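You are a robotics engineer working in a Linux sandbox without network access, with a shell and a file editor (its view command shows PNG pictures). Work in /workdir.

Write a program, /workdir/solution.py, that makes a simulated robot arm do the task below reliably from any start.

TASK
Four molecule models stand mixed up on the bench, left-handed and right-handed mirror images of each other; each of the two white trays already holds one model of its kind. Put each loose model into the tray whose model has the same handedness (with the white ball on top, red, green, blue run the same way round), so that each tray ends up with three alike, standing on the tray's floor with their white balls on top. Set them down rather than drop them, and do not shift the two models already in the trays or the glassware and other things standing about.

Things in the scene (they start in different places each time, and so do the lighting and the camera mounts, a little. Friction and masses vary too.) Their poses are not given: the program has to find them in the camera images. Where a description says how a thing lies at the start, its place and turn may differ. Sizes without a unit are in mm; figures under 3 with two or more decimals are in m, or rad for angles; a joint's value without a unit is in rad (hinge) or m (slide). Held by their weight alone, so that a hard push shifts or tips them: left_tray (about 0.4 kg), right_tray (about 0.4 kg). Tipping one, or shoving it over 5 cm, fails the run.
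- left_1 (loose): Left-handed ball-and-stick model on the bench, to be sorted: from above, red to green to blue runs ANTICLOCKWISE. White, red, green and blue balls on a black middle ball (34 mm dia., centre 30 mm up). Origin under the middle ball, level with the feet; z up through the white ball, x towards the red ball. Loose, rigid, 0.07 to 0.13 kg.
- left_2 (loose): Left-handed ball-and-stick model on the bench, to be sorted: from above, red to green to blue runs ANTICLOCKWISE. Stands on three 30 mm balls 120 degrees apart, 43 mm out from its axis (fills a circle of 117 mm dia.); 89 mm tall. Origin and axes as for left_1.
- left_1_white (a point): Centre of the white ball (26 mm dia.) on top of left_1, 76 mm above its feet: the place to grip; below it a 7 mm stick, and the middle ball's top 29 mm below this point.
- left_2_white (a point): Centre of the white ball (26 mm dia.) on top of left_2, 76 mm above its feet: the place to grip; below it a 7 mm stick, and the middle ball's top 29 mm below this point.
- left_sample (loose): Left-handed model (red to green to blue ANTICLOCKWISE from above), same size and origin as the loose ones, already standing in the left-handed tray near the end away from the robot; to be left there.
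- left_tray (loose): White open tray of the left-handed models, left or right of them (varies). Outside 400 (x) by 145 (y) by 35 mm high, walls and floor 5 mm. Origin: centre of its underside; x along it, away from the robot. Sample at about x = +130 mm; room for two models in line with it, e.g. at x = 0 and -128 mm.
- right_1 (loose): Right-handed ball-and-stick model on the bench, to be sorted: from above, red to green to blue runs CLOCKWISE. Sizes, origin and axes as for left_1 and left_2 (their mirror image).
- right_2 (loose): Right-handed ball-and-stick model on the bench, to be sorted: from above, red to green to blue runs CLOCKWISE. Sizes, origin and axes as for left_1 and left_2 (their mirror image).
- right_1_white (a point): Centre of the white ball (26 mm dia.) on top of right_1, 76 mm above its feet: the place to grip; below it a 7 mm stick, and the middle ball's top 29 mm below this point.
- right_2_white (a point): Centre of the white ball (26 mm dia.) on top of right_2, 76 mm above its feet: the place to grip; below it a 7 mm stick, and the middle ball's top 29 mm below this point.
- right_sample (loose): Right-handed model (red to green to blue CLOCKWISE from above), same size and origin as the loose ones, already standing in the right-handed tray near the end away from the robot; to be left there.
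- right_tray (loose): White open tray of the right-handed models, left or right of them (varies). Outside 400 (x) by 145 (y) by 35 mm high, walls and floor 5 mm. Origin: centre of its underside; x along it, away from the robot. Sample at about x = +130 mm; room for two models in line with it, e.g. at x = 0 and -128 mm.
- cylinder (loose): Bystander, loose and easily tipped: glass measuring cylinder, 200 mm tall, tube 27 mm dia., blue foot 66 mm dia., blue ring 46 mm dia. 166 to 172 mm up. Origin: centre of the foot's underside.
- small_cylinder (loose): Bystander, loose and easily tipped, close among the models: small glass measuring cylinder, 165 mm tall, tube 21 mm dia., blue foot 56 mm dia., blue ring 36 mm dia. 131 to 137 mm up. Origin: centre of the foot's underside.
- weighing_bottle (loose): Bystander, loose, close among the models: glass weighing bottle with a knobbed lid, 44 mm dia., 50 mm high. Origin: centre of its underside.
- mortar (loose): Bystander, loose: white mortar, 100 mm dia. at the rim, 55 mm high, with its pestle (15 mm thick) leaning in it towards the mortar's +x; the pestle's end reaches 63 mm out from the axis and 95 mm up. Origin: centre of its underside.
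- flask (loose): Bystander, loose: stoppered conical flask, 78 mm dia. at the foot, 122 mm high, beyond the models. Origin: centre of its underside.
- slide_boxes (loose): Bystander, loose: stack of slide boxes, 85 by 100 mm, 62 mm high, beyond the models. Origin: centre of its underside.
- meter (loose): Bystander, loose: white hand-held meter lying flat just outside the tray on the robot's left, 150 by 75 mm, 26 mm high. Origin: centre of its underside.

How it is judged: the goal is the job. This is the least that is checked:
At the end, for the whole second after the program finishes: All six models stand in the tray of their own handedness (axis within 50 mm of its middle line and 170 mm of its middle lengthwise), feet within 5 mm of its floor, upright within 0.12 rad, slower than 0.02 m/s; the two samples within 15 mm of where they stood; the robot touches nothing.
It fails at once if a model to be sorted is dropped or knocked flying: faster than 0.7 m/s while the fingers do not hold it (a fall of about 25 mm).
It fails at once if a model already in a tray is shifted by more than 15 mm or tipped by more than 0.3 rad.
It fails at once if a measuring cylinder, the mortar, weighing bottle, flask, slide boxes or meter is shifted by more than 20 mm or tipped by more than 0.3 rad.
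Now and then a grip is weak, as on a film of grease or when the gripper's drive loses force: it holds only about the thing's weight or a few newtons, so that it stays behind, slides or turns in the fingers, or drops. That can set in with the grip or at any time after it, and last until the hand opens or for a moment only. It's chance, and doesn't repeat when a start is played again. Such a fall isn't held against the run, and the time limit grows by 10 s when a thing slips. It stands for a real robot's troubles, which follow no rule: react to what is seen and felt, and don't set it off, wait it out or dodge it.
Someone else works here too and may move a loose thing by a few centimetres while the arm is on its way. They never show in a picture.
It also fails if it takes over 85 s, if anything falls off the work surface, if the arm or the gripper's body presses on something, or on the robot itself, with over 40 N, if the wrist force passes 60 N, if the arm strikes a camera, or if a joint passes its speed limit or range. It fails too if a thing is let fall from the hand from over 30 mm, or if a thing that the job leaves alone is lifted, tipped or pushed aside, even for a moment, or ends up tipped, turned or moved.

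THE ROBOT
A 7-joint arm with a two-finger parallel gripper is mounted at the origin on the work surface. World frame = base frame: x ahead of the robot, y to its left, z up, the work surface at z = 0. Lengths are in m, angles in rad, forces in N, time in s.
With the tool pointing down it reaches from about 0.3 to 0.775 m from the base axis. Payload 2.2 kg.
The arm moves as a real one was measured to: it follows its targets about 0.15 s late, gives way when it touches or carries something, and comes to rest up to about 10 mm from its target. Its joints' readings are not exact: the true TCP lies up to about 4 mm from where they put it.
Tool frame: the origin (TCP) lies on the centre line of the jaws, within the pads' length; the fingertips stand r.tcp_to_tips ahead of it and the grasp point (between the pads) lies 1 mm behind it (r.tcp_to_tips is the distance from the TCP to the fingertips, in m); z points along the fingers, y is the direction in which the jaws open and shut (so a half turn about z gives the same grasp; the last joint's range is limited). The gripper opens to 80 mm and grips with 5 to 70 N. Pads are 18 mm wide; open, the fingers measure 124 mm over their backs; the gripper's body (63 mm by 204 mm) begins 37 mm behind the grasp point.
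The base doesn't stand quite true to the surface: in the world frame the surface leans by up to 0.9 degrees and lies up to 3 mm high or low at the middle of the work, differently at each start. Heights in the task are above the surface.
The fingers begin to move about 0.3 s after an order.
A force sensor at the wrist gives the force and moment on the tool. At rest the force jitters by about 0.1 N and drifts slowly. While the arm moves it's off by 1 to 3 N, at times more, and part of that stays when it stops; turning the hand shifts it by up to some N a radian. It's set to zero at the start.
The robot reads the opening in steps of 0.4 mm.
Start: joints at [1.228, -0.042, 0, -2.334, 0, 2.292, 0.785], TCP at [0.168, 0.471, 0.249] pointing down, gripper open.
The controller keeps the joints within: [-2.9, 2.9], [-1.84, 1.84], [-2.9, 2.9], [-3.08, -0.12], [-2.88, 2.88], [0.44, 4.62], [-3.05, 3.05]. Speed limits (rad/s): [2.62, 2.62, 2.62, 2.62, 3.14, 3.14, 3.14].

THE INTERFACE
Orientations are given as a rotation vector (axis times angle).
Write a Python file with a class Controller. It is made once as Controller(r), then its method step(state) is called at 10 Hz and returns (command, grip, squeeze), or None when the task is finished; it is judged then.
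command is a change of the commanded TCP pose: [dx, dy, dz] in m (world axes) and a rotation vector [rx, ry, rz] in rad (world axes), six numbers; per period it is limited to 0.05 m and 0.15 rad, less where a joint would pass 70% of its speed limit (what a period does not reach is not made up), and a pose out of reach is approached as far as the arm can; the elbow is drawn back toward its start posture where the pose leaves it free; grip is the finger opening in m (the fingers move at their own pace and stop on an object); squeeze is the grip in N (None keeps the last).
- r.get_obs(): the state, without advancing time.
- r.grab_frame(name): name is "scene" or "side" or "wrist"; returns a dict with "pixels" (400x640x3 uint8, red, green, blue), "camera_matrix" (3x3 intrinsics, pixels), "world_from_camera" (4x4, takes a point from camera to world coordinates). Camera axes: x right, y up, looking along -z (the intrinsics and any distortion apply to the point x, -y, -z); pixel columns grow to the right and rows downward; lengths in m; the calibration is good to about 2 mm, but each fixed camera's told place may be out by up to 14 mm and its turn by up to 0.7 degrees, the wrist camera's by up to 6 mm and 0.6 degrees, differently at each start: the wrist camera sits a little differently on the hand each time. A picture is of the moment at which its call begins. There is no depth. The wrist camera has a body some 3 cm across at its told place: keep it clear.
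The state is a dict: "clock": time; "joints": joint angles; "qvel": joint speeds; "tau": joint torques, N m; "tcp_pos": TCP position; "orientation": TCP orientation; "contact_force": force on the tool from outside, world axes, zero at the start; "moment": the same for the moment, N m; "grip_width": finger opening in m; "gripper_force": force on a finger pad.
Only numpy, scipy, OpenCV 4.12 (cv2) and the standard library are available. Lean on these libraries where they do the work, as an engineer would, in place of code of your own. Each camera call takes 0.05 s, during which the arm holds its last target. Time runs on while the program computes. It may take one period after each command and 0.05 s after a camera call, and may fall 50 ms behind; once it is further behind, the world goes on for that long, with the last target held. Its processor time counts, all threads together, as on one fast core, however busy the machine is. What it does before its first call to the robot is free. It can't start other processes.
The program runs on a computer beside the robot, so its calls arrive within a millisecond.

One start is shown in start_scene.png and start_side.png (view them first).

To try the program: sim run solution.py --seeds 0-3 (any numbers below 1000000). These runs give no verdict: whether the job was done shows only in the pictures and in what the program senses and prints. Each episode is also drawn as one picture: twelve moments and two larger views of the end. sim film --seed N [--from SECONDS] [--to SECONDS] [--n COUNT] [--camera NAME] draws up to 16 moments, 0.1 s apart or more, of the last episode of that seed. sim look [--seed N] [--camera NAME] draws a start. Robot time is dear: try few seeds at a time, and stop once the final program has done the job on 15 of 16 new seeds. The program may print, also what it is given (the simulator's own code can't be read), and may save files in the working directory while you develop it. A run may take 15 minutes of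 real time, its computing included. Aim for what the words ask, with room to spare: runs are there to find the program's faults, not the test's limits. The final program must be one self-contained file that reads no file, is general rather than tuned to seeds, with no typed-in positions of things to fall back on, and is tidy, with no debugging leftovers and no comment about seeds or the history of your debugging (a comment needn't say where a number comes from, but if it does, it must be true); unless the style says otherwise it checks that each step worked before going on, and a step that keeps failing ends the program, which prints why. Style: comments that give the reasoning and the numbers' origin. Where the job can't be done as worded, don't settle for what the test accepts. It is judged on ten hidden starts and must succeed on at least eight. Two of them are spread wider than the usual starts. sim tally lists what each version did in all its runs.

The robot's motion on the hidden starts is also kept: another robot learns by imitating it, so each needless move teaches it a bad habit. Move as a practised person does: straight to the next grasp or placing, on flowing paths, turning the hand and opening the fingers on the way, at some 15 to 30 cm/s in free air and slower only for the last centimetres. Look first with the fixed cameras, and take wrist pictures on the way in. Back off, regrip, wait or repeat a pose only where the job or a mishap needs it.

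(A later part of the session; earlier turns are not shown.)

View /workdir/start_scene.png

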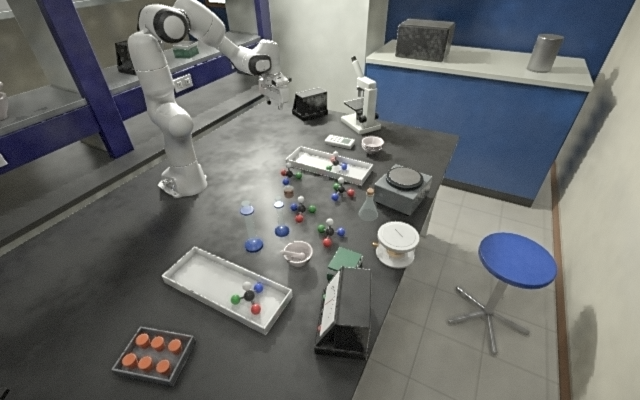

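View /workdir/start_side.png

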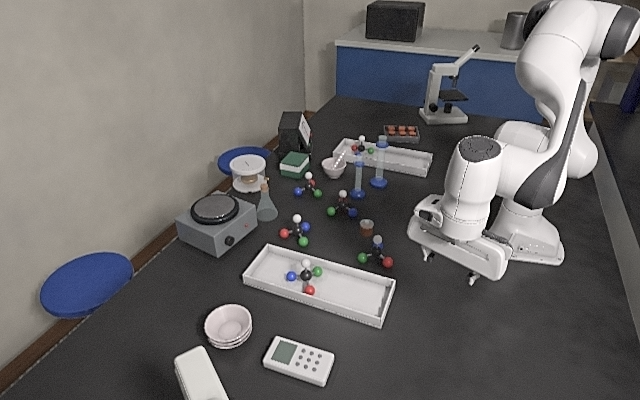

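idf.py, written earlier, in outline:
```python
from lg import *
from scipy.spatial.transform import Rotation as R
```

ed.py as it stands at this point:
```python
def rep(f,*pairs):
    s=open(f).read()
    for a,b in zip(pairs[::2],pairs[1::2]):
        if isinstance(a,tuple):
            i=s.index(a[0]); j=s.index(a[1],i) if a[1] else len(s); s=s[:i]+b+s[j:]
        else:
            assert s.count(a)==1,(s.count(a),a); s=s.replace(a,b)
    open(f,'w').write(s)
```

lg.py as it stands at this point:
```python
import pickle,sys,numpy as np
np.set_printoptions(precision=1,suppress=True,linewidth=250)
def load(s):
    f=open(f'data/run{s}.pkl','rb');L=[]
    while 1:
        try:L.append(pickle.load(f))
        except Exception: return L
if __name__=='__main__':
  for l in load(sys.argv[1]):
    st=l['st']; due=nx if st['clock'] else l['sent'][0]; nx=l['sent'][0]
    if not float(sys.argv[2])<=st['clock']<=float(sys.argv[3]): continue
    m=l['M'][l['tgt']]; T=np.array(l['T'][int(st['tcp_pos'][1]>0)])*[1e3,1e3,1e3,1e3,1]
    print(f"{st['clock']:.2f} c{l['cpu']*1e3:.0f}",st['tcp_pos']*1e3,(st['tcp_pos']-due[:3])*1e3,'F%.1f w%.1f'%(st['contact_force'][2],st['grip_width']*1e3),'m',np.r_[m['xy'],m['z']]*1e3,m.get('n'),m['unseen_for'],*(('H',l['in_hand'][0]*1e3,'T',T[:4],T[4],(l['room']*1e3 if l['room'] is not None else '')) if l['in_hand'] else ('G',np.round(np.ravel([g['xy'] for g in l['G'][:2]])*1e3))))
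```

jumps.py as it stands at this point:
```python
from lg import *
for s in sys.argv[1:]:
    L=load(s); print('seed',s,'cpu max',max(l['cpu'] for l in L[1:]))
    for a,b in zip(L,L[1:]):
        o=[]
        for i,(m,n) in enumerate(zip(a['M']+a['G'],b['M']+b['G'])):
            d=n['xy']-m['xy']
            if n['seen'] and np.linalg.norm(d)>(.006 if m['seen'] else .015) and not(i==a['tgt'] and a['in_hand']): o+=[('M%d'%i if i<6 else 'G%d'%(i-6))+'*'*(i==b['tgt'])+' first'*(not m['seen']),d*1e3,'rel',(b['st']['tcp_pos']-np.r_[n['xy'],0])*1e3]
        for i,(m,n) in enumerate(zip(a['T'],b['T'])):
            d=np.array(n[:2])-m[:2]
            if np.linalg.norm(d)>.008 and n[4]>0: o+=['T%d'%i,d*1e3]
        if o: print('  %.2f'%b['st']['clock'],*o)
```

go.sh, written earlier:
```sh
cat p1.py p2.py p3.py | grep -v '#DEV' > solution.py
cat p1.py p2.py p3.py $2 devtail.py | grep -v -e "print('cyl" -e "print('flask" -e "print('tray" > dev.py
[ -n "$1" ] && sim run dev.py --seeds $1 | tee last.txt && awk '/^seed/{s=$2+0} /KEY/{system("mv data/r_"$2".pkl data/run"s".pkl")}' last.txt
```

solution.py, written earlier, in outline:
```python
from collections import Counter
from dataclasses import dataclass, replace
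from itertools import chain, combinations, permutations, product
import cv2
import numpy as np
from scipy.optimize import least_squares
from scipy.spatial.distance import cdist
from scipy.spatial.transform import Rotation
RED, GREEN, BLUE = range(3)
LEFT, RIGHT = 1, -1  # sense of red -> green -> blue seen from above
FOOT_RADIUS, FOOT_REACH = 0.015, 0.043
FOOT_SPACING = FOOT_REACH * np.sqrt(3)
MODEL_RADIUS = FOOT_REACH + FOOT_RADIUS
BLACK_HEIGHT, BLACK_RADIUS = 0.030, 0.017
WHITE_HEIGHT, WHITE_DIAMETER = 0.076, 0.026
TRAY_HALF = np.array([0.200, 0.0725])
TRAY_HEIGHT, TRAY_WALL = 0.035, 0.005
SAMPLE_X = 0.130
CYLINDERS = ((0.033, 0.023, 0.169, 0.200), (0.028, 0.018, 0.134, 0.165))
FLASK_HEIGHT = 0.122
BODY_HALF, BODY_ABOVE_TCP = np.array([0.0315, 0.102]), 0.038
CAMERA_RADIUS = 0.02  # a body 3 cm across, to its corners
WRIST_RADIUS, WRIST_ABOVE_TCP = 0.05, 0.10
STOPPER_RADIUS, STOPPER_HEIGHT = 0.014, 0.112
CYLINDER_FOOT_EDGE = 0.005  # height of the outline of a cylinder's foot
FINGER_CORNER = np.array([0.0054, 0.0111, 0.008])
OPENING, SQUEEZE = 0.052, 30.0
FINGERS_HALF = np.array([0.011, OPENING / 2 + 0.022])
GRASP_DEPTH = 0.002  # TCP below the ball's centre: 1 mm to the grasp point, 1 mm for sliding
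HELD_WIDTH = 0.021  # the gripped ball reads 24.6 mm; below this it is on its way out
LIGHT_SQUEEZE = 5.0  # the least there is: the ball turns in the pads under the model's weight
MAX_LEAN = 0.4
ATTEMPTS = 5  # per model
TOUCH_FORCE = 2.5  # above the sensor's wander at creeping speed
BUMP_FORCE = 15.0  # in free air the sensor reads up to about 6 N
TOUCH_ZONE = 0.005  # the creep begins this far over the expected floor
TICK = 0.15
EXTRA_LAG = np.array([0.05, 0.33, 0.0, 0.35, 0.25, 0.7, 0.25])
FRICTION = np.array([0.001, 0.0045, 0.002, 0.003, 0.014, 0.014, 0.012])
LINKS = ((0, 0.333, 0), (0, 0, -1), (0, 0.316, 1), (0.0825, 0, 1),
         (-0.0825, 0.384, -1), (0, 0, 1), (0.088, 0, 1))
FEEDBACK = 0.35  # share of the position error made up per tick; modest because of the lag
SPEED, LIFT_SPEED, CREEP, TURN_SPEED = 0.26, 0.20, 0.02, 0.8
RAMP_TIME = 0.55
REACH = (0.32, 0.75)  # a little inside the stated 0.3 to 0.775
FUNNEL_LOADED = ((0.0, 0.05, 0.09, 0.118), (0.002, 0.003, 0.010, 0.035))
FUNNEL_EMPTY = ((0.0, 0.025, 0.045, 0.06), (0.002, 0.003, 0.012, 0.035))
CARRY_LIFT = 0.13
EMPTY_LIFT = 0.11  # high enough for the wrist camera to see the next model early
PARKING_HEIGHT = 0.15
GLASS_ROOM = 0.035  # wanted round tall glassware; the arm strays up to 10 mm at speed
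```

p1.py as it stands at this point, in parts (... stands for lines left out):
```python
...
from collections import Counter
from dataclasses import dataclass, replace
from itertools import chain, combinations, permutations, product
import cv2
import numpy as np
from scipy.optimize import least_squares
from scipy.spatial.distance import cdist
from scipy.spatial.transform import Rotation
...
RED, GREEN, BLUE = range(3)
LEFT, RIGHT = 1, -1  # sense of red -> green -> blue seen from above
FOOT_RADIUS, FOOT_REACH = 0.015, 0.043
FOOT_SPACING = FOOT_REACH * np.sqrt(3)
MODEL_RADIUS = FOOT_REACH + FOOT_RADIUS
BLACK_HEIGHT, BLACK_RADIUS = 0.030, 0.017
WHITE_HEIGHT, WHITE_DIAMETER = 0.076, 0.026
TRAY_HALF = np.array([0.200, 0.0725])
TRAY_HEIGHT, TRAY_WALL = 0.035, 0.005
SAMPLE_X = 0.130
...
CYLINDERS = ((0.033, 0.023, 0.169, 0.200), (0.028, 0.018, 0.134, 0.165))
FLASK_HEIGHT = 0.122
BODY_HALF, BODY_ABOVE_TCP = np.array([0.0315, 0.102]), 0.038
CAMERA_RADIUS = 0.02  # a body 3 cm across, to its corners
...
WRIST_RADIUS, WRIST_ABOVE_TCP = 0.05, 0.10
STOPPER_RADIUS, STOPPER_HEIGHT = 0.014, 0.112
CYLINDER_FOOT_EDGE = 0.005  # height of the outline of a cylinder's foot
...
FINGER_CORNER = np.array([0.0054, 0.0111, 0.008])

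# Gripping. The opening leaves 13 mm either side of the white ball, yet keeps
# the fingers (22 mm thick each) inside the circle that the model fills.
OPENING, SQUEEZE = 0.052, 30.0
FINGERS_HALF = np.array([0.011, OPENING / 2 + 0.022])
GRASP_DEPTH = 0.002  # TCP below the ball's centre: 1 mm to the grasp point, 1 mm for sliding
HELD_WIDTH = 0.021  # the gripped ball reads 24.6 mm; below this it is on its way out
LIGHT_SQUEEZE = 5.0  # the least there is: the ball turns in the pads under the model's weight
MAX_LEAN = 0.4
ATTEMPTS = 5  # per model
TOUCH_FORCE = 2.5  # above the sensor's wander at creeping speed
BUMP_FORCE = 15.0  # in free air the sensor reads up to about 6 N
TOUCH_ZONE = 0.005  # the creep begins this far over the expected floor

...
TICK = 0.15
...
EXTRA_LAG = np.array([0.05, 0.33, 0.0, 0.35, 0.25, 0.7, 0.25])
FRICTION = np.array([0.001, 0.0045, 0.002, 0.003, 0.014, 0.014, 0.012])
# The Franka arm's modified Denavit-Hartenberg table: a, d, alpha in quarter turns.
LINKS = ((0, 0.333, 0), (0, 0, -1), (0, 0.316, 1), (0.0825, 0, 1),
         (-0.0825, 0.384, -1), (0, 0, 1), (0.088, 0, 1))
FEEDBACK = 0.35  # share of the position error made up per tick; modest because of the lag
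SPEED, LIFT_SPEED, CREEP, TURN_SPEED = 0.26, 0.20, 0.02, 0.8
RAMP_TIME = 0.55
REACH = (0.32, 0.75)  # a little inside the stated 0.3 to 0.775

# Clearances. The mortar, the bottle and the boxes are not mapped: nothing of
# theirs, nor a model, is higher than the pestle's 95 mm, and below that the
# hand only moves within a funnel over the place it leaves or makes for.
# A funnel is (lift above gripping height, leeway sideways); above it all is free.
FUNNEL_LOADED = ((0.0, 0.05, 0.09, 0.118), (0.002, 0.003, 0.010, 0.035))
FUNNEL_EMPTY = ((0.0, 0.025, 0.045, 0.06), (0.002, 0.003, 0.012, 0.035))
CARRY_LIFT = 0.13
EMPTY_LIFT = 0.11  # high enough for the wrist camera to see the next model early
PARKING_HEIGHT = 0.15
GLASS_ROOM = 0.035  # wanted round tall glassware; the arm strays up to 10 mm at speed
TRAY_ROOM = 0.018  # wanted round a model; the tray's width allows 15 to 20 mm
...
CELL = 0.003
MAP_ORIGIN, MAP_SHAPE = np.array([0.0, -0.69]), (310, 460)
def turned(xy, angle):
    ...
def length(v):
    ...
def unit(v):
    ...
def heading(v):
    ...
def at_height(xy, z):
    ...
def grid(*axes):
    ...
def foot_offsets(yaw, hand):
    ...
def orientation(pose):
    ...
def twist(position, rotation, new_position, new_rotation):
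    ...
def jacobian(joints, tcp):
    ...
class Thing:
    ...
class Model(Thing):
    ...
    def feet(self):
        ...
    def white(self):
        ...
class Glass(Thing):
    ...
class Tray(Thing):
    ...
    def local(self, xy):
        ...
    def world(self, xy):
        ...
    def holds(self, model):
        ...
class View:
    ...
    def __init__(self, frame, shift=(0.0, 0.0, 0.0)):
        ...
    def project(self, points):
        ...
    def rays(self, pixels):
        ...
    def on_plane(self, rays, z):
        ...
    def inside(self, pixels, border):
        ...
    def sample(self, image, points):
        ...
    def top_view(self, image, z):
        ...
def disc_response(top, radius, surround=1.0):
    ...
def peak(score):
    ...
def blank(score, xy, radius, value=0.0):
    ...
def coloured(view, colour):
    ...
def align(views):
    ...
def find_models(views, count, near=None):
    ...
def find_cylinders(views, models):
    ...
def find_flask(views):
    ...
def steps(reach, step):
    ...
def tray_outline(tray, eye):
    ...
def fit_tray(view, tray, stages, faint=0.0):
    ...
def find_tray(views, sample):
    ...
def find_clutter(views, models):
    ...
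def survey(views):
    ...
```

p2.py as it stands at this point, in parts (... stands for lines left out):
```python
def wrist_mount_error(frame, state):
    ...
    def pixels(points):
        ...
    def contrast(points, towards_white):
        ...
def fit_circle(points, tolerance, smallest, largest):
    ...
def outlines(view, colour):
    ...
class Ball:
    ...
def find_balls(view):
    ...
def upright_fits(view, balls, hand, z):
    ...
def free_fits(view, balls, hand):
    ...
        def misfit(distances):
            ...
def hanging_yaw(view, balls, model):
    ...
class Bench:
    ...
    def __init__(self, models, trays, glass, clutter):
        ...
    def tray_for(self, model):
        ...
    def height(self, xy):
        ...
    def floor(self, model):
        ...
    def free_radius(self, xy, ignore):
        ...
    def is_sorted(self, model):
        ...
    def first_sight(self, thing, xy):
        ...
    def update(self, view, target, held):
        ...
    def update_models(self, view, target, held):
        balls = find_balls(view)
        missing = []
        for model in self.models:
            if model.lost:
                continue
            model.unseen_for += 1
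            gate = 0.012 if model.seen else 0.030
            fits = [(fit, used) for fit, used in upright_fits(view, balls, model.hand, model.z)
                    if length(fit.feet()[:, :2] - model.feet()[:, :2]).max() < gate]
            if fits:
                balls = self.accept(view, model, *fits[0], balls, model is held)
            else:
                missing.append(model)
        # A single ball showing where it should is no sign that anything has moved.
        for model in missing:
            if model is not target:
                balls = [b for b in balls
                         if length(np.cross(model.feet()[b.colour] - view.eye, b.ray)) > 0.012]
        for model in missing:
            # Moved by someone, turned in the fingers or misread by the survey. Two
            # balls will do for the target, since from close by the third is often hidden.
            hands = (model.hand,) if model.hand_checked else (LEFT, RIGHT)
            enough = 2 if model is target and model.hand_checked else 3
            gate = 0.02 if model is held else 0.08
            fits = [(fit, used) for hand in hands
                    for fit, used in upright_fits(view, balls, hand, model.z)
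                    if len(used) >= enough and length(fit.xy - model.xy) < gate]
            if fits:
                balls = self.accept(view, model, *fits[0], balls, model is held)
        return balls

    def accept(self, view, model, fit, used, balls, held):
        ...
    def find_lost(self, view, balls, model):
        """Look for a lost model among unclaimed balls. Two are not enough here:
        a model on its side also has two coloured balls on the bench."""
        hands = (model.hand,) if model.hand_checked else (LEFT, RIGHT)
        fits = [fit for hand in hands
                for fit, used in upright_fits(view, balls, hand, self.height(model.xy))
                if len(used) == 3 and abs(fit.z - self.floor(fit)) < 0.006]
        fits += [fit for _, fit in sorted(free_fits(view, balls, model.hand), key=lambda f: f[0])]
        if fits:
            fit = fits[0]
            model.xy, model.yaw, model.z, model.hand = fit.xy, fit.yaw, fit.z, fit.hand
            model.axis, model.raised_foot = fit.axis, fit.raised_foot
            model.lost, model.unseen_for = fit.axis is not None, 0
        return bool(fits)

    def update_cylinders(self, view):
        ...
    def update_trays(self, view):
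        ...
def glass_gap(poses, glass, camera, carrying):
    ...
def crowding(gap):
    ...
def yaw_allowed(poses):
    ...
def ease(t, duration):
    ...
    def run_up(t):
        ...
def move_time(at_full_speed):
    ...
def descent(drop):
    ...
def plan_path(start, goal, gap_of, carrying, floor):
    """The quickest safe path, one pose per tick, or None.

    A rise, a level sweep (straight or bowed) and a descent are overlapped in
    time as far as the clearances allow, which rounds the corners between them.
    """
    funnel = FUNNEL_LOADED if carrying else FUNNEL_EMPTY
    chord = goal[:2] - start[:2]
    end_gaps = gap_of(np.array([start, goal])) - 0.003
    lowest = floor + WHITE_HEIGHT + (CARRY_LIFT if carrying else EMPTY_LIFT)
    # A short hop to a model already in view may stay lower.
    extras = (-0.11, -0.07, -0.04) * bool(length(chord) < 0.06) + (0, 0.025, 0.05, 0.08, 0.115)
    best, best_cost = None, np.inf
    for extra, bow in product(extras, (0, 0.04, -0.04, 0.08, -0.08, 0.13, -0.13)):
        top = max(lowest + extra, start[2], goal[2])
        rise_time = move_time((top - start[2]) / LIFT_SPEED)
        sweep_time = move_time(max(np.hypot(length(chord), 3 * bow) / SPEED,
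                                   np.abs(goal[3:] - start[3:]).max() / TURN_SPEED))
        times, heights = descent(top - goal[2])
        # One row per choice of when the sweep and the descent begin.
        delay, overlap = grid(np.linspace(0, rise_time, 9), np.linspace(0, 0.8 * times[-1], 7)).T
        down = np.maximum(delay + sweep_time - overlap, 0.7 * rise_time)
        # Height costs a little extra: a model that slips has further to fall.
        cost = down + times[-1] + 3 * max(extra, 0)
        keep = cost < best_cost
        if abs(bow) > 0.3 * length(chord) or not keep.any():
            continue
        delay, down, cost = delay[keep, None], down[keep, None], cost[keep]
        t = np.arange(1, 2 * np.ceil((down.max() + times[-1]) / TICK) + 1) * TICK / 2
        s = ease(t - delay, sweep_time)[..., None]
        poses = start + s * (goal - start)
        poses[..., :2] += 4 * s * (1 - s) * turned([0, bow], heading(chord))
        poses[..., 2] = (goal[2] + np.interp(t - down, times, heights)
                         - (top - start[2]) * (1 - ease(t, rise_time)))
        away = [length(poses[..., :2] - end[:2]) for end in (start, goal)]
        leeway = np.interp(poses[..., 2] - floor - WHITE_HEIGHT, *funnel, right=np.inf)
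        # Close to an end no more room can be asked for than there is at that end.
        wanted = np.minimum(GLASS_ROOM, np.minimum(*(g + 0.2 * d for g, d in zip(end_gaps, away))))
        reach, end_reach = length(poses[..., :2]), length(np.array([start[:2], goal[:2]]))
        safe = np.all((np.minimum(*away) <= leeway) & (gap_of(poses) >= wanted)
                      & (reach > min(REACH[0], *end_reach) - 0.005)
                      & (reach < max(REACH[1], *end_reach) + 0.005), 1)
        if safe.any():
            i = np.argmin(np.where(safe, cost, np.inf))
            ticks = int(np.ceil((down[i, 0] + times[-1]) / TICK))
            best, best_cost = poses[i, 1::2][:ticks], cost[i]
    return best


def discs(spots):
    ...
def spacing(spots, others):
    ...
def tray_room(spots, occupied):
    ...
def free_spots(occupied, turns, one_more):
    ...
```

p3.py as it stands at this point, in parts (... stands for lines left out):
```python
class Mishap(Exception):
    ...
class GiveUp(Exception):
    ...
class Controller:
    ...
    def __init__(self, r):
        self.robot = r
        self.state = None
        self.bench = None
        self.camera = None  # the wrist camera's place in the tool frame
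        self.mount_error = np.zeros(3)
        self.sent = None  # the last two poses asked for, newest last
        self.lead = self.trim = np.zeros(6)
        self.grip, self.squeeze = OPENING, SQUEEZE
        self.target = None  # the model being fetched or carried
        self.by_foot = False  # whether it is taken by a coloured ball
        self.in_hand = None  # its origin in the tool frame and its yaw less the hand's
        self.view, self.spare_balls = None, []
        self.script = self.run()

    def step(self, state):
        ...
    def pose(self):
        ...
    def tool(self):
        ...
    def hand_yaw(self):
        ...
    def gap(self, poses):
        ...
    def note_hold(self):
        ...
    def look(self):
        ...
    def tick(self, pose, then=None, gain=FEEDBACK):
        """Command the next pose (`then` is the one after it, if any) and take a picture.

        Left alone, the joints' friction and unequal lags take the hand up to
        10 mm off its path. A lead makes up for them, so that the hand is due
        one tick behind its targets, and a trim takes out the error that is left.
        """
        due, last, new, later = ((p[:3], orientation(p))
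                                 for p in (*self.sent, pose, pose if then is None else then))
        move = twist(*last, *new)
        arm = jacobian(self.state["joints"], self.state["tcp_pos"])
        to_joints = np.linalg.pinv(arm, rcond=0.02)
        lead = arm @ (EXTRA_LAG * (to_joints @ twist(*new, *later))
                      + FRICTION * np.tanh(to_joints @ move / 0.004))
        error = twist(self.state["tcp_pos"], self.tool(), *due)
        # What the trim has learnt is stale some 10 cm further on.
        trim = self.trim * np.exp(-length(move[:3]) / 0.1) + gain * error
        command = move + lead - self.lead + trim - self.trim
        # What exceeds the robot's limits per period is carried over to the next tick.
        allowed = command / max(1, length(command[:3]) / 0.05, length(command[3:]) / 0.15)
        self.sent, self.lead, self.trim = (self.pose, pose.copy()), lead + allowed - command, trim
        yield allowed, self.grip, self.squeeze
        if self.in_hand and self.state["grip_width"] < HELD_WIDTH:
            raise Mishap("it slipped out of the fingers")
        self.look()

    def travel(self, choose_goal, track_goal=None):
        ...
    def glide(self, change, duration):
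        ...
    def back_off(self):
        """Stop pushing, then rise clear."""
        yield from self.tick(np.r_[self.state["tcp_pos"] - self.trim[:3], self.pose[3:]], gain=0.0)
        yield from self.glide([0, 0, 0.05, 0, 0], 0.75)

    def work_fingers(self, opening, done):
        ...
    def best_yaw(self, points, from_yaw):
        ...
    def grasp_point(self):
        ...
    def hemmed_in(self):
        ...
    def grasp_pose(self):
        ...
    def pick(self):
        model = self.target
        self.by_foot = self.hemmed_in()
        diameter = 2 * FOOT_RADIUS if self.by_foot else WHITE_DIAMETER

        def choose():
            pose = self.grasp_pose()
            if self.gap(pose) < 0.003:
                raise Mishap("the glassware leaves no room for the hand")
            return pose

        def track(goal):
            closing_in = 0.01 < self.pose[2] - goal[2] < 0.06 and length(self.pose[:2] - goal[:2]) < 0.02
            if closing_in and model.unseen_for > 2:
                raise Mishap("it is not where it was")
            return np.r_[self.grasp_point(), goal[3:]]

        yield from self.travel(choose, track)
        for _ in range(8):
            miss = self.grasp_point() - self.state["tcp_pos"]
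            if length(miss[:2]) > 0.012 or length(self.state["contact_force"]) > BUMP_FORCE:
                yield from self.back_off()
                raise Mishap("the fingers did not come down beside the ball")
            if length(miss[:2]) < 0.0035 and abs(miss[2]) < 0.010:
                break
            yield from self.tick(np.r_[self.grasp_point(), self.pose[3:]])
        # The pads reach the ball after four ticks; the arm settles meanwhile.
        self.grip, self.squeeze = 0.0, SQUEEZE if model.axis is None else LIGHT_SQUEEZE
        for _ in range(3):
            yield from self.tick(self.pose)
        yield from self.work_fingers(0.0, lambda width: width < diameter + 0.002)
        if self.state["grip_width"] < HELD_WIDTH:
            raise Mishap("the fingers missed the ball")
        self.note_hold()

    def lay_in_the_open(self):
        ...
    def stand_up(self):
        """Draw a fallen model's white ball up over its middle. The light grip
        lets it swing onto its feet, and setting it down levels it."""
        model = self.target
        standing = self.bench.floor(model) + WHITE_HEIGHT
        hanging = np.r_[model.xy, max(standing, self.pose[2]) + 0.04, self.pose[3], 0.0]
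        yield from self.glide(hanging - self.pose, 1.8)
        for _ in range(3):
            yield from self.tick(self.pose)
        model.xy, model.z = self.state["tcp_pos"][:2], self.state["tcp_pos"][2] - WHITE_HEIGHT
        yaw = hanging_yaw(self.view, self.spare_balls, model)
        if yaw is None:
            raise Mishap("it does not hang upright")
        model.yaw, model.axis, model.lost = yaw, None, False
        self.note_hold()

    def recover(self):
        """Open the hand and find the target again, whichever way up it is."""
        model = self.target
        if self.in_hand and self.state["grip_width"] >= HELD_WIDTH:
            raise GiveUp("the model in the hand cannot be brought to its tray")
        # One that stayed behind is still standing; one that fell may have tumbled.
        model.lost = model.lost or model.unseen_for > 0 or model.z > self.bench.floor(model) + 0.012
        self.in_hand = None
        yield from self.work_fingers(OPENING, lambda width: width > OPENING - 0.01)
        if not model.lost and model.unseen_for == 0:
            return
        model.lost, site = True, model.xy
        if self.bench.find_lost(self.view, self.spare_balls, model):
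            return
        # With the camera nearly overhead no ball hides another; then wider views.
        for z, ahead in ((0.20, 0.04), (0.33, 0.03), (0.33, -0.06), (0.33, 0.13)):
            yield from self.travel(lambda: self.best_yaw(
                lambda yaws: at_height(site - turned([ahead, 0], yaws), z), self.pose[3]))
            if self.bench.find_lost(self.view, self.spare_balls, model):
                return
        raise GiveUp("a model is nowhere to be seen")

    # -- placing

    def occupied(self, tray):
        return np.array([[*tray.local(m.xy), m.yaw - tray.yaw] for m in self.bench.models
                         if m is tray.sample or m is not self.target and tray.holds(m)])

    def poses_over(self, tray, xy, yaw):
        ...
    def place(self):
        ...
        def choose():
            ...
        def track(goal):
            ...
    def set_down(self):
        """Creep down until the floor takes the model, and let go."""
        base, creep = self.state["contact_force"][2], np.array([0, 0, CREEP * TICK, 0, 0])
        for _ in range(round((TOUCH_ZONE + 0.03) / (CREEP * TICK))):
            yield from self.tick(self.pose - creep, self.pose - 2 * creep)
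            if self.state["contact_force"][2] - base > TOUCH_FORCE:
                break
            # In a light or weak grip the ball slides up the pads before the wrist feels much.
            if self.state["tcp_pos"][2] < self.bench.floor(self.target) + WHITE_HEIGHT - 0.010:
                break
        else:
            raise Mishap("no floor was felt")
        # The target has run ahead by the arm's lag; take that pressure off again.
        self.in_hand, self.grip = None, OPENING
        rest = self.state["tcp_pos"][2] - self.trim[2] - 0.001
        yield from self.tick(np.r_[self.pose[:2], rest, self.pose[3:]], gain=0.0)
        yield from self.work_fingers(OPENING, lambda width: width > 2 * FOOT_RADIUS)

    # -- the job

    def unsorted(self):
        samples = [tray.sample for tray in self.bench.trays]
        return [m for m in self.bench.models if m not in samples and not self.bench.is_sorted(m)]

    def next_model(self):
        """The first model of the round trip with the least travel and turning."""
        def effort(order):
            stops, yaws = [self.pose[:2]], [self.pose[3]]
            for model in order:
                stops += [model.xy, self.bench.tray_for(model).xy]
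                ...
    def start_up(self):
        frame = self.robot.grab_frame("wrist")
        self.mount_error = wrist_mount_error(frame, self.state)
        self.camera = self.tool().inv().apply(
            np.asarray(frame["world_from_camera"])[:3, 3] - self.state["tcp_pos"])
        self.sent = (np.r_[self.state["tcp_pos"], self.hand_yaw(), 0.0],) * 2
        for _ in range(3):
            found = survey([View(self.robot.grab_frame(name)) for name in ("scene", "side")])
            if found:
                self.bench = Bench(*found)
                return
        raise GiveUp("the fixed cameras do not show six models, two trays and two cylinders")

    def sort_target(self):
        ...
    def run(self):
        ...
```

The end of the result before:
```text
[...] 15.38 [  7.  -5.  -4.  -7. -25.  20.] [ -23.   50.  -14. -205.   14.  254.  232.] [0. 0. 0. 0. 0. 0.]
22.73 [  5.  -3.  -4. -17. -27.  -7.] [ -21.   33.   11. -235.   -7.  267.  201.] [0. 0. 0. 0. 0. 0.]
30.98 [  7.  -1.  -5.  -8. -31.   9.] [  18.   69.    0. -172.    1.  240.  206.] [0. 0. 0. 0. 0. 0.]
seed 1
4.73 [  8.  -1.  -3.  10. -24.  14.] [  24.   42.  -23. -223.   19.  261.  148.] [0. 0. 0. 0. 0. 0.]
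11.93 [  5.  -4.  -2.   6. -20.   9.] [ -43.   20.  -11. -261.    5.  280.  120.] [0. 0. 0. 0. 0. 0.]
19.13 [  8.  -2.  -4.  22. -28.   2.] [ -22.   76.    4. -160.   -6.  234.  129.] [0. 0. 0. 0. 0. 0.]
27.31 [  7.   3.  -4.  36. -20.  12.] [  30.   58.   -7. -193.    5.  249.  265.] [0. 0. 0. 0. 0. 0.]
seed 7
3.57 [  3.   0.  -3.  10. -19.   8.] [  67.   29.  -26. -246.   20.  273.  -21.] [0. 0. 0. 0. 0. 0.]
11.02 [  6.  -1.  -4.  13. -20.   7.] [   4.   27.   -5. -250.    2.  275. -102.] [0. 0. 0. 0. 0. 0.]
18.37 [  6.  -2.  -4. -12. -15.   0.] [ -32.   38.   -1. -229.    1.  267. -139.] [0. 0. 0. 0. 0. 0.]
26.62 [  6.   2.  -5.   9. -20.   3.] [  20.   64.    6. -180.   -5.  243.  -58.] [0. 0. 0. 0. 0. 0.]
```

```bash
cd /workdir; cat > t2.py <<'E'
from idf import *
np.set_printoptions(precision=0)
L=load(8)
for a,l in zip(L,L[1:]):
    st=l['st']
    if 5.3<st['clock']<9: print('%.2f'%st['clock'],st['tcp_pos']*1e3,(st['tcp_pos']-a['sent'][0][:3])*1e3,'q',np.round(st['joints']*100),'v',np.round(st['qvel']*100),'pinv',np.round(np.linalg.pinv(jac(st['joints'],st['tcp_pos']))@l['o'][0]*1e3))
for s in range(8):
    v=np.abs([l['st']['qvel'] for l in load(s)]); print(s,np.round(v.max(0)*100))
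E
python3 t2.py
```

```text
5.31 [439. 171. 233.] [-2. -1. -1.] q [  62.   -9.  -24. -243.   -3.  232.  -32.] v [-17. -72.  -4. -30. -28. -43. -11.] pinv [ -26. -136.  -22.  -74.  -45.  -52.  -49.]
5.46 [421. 141. 261.] [ 1. -1. -3.] q [  58.  -21.  -25. -248.   -8.  224.  -36.] v [-24. -87.  -7. -34. -25. -50. -29.] pinv [ -30. -118.  -25.  -67.  -41.  -34.  -59.]
5.61 [402. 107. 290.] [ 2. -1. -2.] q [  54.  -35.  -27. -252.  -11.  215.  -41.] v [-28. -89. -10. -30. -21. -47. -41.] pinv [-33. -92. -30. -61. -41. -20. -68.]
5.76 [383.  74. 313.] [ 1. -1. -1.] q [  49.  -48.  -29. -257.  -15.  209.  -49.] v [-30. -76. -13. -31. -20. -31. -47.] pinv [-35. -69. -38. -47. -43. -22. -75.]
5.91 [366.  40. 322.] [-1. -0. -1.] q [  44.  -58.  -31. -262.  -19.  205.  -57.] v [-33. -55. -17. -31. -21. -15. -53.] pinv [-38. -52. -46. -28. -45. -25. -82.]
6.06 [352.   6. 322.] [-2.  0. -2.] q [  39.  -65.  -34. -266.  -23.  202.  -66.] v [-35. -35. -20. -22. -22.  -9. -58.] pinv [-39. -37. -53. -12. -46. -22. -89.]
6.21 [342. -28. 321.] [-1.  1. -3.] q [  33.  -69.  -38. -268.  -26.  201.  -76.] v [-37. -22. -23.  -9. -21.  -7. -63.] pinv [-38. -22. -59.   2. -46. -17. -95.]
6.36 [335. -64. 322.] [ 0.  1. -2.] q [  27.  -71.  -42. -268.  -30.  199.  -86.] v [-37. -11. -25.  -0. -18.  -3. -67.] pinv [-34.  -4. -65.  19. -45.  -8. -99.]
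6.51 [328. -99. 321.] [ 0.  2. -2.] q [  21.  -72.  -46. -268.  -33.  199.  -97.] v [-35.  -2. -27.   5. -16.   0. -69.] pinv [-24.  28. -74.  25. -46.  27. -99.]
6.66 [ 323. -134.  325.] [-0.  2.  2.] q [  16.  -72.  -51. -266.  -36.  199. -108.] v [-28.   0. -30.  16. -12.   0. -70.] pinv [ -14.   49.  -84.   27.  -45.   51. -101.]
6.81 [ 320. -169.  328.] [-1.  4.  5.] q [  13.  -70.  -56. -263.  -38.  200. -119.] v [-18.  21. -36.  20.  -6.  17. -70.] pinv [  -1.   87. -101.   34.  -44.   73. -107.]
6.96 [ 324. -204.  322.] [2. 6. 7.] q [  10.  -65.  -63. -260.  -39.  206. -131.] v [-11.  49. -42.  22.  -0.  41. -74.] pinv [  15.  111. -113.   36.  -29.   87. -112.]
7.11 [ 330. -244.  306.] [5. 5. 6.] q [   9.  -55.  -70. -256.  -39.  214. -143.] v [  0.  77. -52.  28.  -0.  53. -78.] pinv [  44.  133. -134.   50.   28.   93. -123.]
7.26 [ 334. -287.  282.] [4. 3. 5.] q [   9.  -41.  -79. -251.  -35.  224. -157.] v [  5.  99. -54.  33.  47.  55. -98.] pinv [  61.  155. -134.   57.   65.   99. -142.]
7.41 [ 339. -322.  253.] [1. 8. 4.] q [  14.  -24.  -90. -245.  -22.  232. -176.] v [  36.  115.  -69.   43.  102.   39. -118.] pinv [  73.  186. -127.   49.  141.   99. -175.]
7.56 [ 347. -350.  230.] [-1. 21. 12.] q [  18.   -6.  -98. -239.   -1.  236. -196.] v [  14.  115.  -28.   47.  126.   14. -117.] pinv [  18.  177.  -48.   19.  184.   75. -173.]
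7.71 [ 357. -373.  213.] [-1. 31. 24.] q [  18.   11. -100. -231.   20.  237. -215.] v [ -13.  113.    3.   45.  114.    6. -102.] pinv [ -54.  133.   41.    3.  151.   47. -130.]
7.86 [ 361. -394.  185.] [-1. 25. 26.] q [  11.   27.  -95. -226.   35.  239. -228.] v [-57.  97.  48.  29.  72.  16. -66.] pinv [-50.  54.  47. -14.  74.  42. -73.]
8.01 [ 357. -406.  144.] [-7. 16. 12.] q [   1.   40.  -86. -223.   43.  243. -236.] v [-59.  71.  58.  15.  39.  26. -37.] pinv [ 10. -11. -11.   3. -18. -31.  14.]
8.11 [ 352. -410.  120.] [-6.  9.  7.] q [  -4.   46.  -80. -221.   47.  246. -240.] v [-56.  47.  56.   7.  23.  26. -29.] pinv [0. 0. 0. 0. 0. 0. 0.]
8.26 [ 349. -413.  103.] [-10.   6.  -9.] q [ -10.   49.  -74. -220.   47.  247. -241.] v [-19.  -2.  17.   9.   1.   0.  -0.] pinv [0. 0. 0. 0. 0. 0. 0.]
8.41 [ 354. -416.  107.] [-5.  3. -6.] q [ -12.   49.  -72. -219.   47.  247. -241.] v [-12.  -6.  10.   4.  -3.   0.  -0.] pinv [0. 0. 0. 0. 0. 0. 0.]
8.56 [ 355. -416.  107.] [-4.  3. -5.] q [ -14.   48.  -70. -219.   46.  247. -241.] v [-14.  -5.  14.  -0.  -9.  -0.   0.] pinv [0. 0. 0. 0. 0. 0. 0.]
8.71 [ 354. -416.  107.] [-4.  3. -6.] q [ -17.   47.  -68. -219.   44.  247. -241.] v [-15.  -5.  14.  -0.  -9.   0.   1.] pinv [0. 0. 0. 0. 0. 0. 0.]
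8.86 [ 354. -415.  107.] [-5.  4. -6.] q [ -19.   46.  -66. -219.   42.  247. -240.] v [-14.  -5.  13.  -0. -11.  -0.   6.] pinv [  6. -19.  -6.   1.  -6. -21.   8.]
0 [ 43. 109.  42.  69.  98.  59.  97.]
1 [35. 81. 23. 94. 29. 64. 85.]
2 [49. 71. 28. 58. 38. 59. 96.]
3 [53. 82. 27. 64. 41. 52. 96.]
4 [43. 67. 29. 62. 37. 57. 88.]
5 [40. 82. 29. 60. 56. 60. 70.]
6 [43. 72. 31. 72. 38. 67. 72.]
7 [35. 80. 40. 72. 75. 60. 93.]
```

```bash
cd /workdir; python3 - <<'E'
from ed import rep
rep('p1.py',"RAMP_TIME = ","JOINT_STEP = 0.15  # the robot allows 0.18 a period; the rest is left for its elbow control\nRAMP_TIME = ","REACH = (0.32,","REACH = (0.31,",
"# the least there is: the ball turns in the pads under the model's weight","# the least there is: the model's weight turns the ball in the pads")
rep('p2.py','''            i = np.argmin(np.where(safe, cost, np.inf))
            ticks = int(np.ceil((down[i, 0] + times[-1]) / TICK))
            best, best_cost = poses[i, 1::2][:ticks], cost[i]
''','''            ticks = int(np.ceil((down[i, 0] + times[-1]) / TICK))
            best, best_cost = poses[i, 1::2][:ticks], cost[i]
''','''        if safe.any():
''','''        # Close to the base the shoulder has to swing fast, so that is charged for too.
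        cost = np.where(safe, cost + 4 * np.maximum(0.42 - reach.min(1), 0), np.inf)
        i = np.argmin(cost)
        if cost[i] < best_cost:
''',"# Height costs a little extra: a model that slips has further to fall.","# Seconds, plus a little for detours and for height: further to fall on a slip.","3 * max(extra, 0)","3 * max(extra, 0) + 2 * abs(bow)",
("        # A single ball showing","            hands = (model.hand,)"),'''        # A single ball showing where one model's foot should be is no other model's.
        owner = {b: model for model in missing for b in balls
                 if length(np.cross(model.feet()[b.colour] - view.eye, b.ray)) < 0.012}
        for model in missing:
            # Moved by someone, turned in the fingers or misread by the survey. Two
            # balls will do for the target, since from close by the third is often hidden.
            own = [b for b in balls if owner.get(b, model) is model]
''',"in upright_fits(view, balls, hand, model.z)","in upright_fits(view, own, hand, model.z)",
'''model is held)
        return balls
''','''model is held)
        return [b for b in balls if b not in owner]
''')
rep('p3.py',"self.lead = self.trim = np","self.lead = self.trim = self.bias = np",
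("        # What the trim has learnt","        command = move"),'''        # The trim's slow mean is a lasting offset; the rest is stale some 10 cm further on.
        self.bias = self.bias + 0.1 * (self.trim - self.bias)
        trim = self.bias + (self.trim - self.bias) * np.exp(-length(move[:3]) / 0.1) + gain * error
''',"length(command[3:]) / 0.15)","length(command[3:]) / 0.15,\n                                np.abs(to_joints @ command).max() / JOINT_STEP)",
'self.state["tcp_pos"] - self.trim[:3], self','self.state["tcp_pos"], self',
("        # The target has run ahead","        yield from self.work_fingers(OPENING, lambda width: width > 2"),'''        # Take the pressure off again: the arm gives about 1 mm for 2 N, and is 1.5 mm behind.
        relief = np.clip((self.state["contact_force"][2] - base) / 2000, 0, 0.003) + 0.0015
        self.in_hand, self.grip = None, OPENING
        yield from self.tick(self.pose + [0, 0, relief, 0, 0], gain=0.0)
''',
"        self.grip, self.squeeze = 0.0, SQUEEZE if model.axis is None else LIGHT_SQUEEZE\n","        self.grip = 0.0\n        self.squeeze = SQUEEZE if model.axis is None or self.by_foot else LIGHT_SQUEEZE\n",
"yaw, None, False\n","yaw, None, False\n        self.squeeze = SQUEEZE\n",
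'''The light grip
        lets it swing onto its feet, and setting it down levels it."""''','''In the light
        grip the model swings down until it hangs feet first."""''',
("        self.in_hand = None\n        yield from self.work_fingers(OPENING","    # -- placing"),'''        self.in_hand, self.grip = None, OPENING
        yield from self.tick(self.pose)
        if model.lost or model.unseen_for > 0:
            yield from self.search()
        yield from self.work_fingers(OPENING, lambda width: width > OPENING - 0.02)

    def search(self):
        """Look from nearly overhead, where no ball hides another, then more widely."""
        self.target.lost, site = True, self.target.xy
        for z, ahead in ((0.22, 0.04), (0.33, 0.03), (0.33, -0.06), (0.33, 0.13)):
            yield from self.travel(lambda: self.best_yaw(
                lambda yaws: at_height(site - turned([ahead, 0], yaws), z), self.pose[3]))
            if self.bench.find_lost(self.view, self.spare_balls, self.target):
                return
        raise GiveUp("a model is nowhere to be seen")

''')
E
cat > stats.py <<'E'
from lg import *
from solution import *
for s in sys.argv[1:]:
    L=load(s); low=[];al=[];gaps=[];H=[];rel=[];room=[]
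    for i,(a,l) in enumerate(zip(L,L[1:])):
        st=l['st']; p=st['tcp_pos']; e=length((p-a['sent'][0][:3])[:2]); al.append(e)
        if p[2]<.13: low.append(e)
        G=[Glass(g['xy'],radius=g['radius'],height=g['height']) for g in l['G']]
        gaps.append(glass_gap(np.r_[p,heading(Rotation.from_rotvec(st['orientation']).apply([1,0,0])),0],G,np.array([.078,.017,-.084]),bool(l['in_hand'])))
        if l['in_hand'] and not a['in_hand']: H.append(l['in_hand'][0])
        if a['in_hand'] and not l['in_hand'] and st['grip_width']>.021 and i+7<len(L):
            k=a['tgt']; n=L[i+7]; rel.append((max(x['st']['tcp_pos'][2] for x in L[i+1:i+5])-p[2],length(n['M'][k]['xy']-l['M'][k]['xy'])))
            T=n['T'][int(p[1]>0)]; tr=Tray(np.array(T[:2]),T[2]); sp=np.array([[*tr.local(m['xy']),m['yaw']-T[2]] for m in n['M']])
            room.append(tray_room(sp[[k]],np.delete(sp,k,0)).min())
    H=np.array(H); P=np.array([l['st']['tcp_pos'] for l in L])
    print(s,'stray low %.1f all %.1f | glass gap %.0f | grasp x %.1f z %.1f..%.1f | release rise,shift'%(max(low)*1e3,max(al)*1e3,min(gaps)*1e3,abs(H[:,0]).max()*1e3,H[:,2].min()*1e3,H[:,2].max()*1e3),np.max(rel,0)*1e3,'room',np.array(room)*1e3,'vmax %.2f'%(length(np.diff(P,axis=0)).max()/.15))
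E
bash go.sh 35-38 | grep -v -e KEY -e spot -e END -e drawn; python3 stats.py 0 1 2 35 36 37 38; python3 jumps.py 35 36 37 38
```

```text
seed 35: ran (31.79 s, 0.34 s of it while the program computed)
  peaks (forces smoothed over 0.04 s; joint_speed as a share of its limit): {'wrist_N': 10.38, 'joint_speed': 0.35}; upsets: ['left_1 was moved 22 mm at 2.6 s']
  printed:
    0.00 plan [0.441 0.15  0.074 1.228 0.   ] 19 top 0.248 gap 0.128
    4.04 plan [0.436 0.34  0.09  1.752 0.   ] 17 top 0.225 gap 0.123
    7.49 plan [0.501 0.01  0.077 1.618 0.   ] 18 top 0.191 gap 0.03
    10.94 plan [0.533 0.355 0.092 2.316 0.   ] 21 top 0.237 gap 0.022
    14.99 plan [0.642 0.158 0.08  2.309 0.   ] 15 top 0.189 gap 0.067
    17.99 plan [ 0.407 -0.381  0.086  1.96   0.   ] 28 top 0.29 gap 0.042
    23.09 plan [ 0.478 -0.161  0.077  1.674  0.   ] 15 top 0.185 gap 0.024
    26.09 plan [ 0.495 -0.358  0.087  1.5    0.   ] 17 top 0.222 gap 0.024
    All models stand in their trays.
seed 36: ran (33.47 s, 0.37 s of it while the program computed)
  peaks (forces smoothed over 0.04 s; joint_speed as a share of its limit): {'wrist_N': 10.27, 'joint_speed': 0.35}
  printed:
    0.00 plan [0.381 0.195 0.074 1.228 0.   ] 17 top 0.248 gap 0.121
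    3.77 plan [0.374 0.386 0.093 0.879 0.   ] 17 top 0.227 gap 0.129
    7.22 plan [0.432 0.018 0.074 0.916 0.   ] 18 top 0.193 gap 0.066
    10.67 plan [0.461 0.406 0.091 0.567 0.   ] 22 top 0.239 gap 0.067
    14.87 plan [ 0.697 -0.068  0.074  0.569  0.   ] 24 top 0.218 gap 0.042
    19.22 plan [ 0.355 -0.358  0.092  0.395  0.   ] 24 top 0.237 gap 0.038
    23.72 plan [ 0.649 -0.202  0.082  0.425  0.   ] 17 top 0.194 gap 0.156
    27.02 plan [ 0.446 -0.375  0.096 -0.622 -0.   ] 21 top 0.214 gap 0.158
    All models stand in their trays.
seed 37: ran (35.56 s, 0.36 s of it while the program computed)
  peaks (forces smoothed over 0.04 s; joint_speed as a share of its limit): {'wrist_N': 15.28, 'joint_speed': 0.39}
  printed:
    0.00 plan [ 0.471 -0.033  0.074  1.278  0.   ] 23 top 0.248 gap 0.033
    4.66 plan [ 0.469 -0.378  0.087  0.929  0.   ] 21 top 0.235 gap 0.031
    8.71 plan [ 0.572 -0.188  0.081  0.947  0.   ] 14 top 0.186 gap 0.159
    11.56 plan [ 0.359 -0.369  0.093  1.645  0.   ] 19 top 0.238 gap 0.16
    15.31 plan [ 0.422 -0.169  0.079  1.65   0.   ] 15 top 0.187 gap 0.165
    18.31 plan [0.41  0.308 0.086 1.825 0.   ] 24 top 0.235 gap 0.073
    22.81 plan [ 0.676  0.023  0.074 -0.494 -0.   ] 31 top 0.304 gap 0.033
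    28.21 plan [0.606 0.289 0.086 0.379 0.   ] 27 top 0.324 gap 0.025
    All models stand in their trays.
seed 38: ran (36.81 s, 0.41 s of it while the program computed)
  peaks (forces smoothed over 0.04 s; joint_speed as a share of its limit): {'wrist_N': 14.27, 'joint_speed': 0.35}; upsets: ['left_1 was moved 34 mm at 2.3 s']
  printed:
    0.00 plan [0.438 0.12  0.074 1.228 0.   ] 19 top 0.248 gap 0.102
    4.05 plan [ 0.455 -0.389  0.084  1.228  0.   ] 26 top 0.234 gap 0.041
    8.70 plan [ 0.711 -0.03   0.074  1.468  0.   ] 22 top 0.193 gap 0.032
    12.75 plan [0.488 0.351 0.088 1.817 0.   ] 27 top 0.326 gap 0.027
    18.06 plan [ 0.527 -0.032  0.083  1.965  0.   ] 19 top 0.191 gap 0.018
    21.66 plan [ 0.366 -0.417  0.094  1.441  0.   ] 24 top 0.238 gap -0.007
    26.16 plan [ 0.53  -0.222  0.084  1.117  0.   ] 15 top 0.192 gap 0.033
    29.16 plan [0.373 0.351 0.087 1.117 0.   ] 29 top 0.236 gap 0.034
    All models stand in their trays.
4 run
0 stray low 7.5 all 8.4 | glass gap 34 | grasp x 2.5 z 72.7..75.9 | release rise,shift [0.3 1.6] room [19.3 19.6 18.2 17. ] vmax 0.33
1 stray low 7.4 all 10.9 | glass gap 18 | grasp x 2.4 z 73.2..75.7 | release rise,shift [0.1 0.8] room [18.1 19.8 18.6 18.8] vmax 0.33
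2 stray low 6.4 all 9.1 | glass gap 30 | grasp x 1.6 z 74.8..75.1 | release rise,shift [0.2 1.9] room [19.4 18.3 17.6  6.3] vmax 0.33
35 stray low 6.5 all 9.5 | glass gap 20 | grasp x 1.5 z 74.1..74.8 | release rise,shift [0.2 0.8] room [19.3 19.1 18.6 18.1] vmax 0.33
36 stray low 6.3 all 10.6 | glass gap 36 | grasp x 0.8 z 73.5..76.5 | release rise,shift [0.2 1. ] room [18.6 18.6 18.5 17.5] vmax 0.32
37 stray low 7.8 all 14.7 | glass gap 24 | grasp x 2.2 z 72.3..75.5 | release rise,shift [0.2 0.7] room [19.2 18.3 15.2 16.5] vmax 0.30
38 stray low 7.0 all 10.8 | glass gap -8 | grasp x 1.5 z 71.3..76.2 | release rise,shift [0.1 2.1] room [18.7 17.4 19.2 13.6] vmax 0.33
seed 35 cpu max 0.08016882999999986
seed 36 cpu max 0.048848507999999846
  0.62 T1 [ 8.3 -9.9]
  4.82 M3 first [-8.  13.1] rel [-45.5 217.7 213.9]
  20.57 T0 [-8.9  2.1]
seed 37 cpu max 0.07709001999999998
  2.41 G1 first [-7.8 13.5] rel [-175.4   88.1  246.1]
  20.11 G0 first [-14.2   8.1] rel [-225.7  -84.8  232.3]
seed 38 cpu max 0.10401078799999963
  0.60 T1 [ 8.8 -4.4]
  1.35 M4* first [-1.4 15.3] rel [-191.6  237.   249. ]
  5.10 M3 [  4.7 -33.1] rel [-78.6 130.1 203. ]
  6.00 M0 first [  5.5 -14.4] rel [-160.2  271.4  240.3]
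  10.95 M2* first [-7.1 16.8] rel [-11.1 -73.9 184.7]
  14.61 G1 [4.3 5.3] rel [108.8 132.5 322.2]
```

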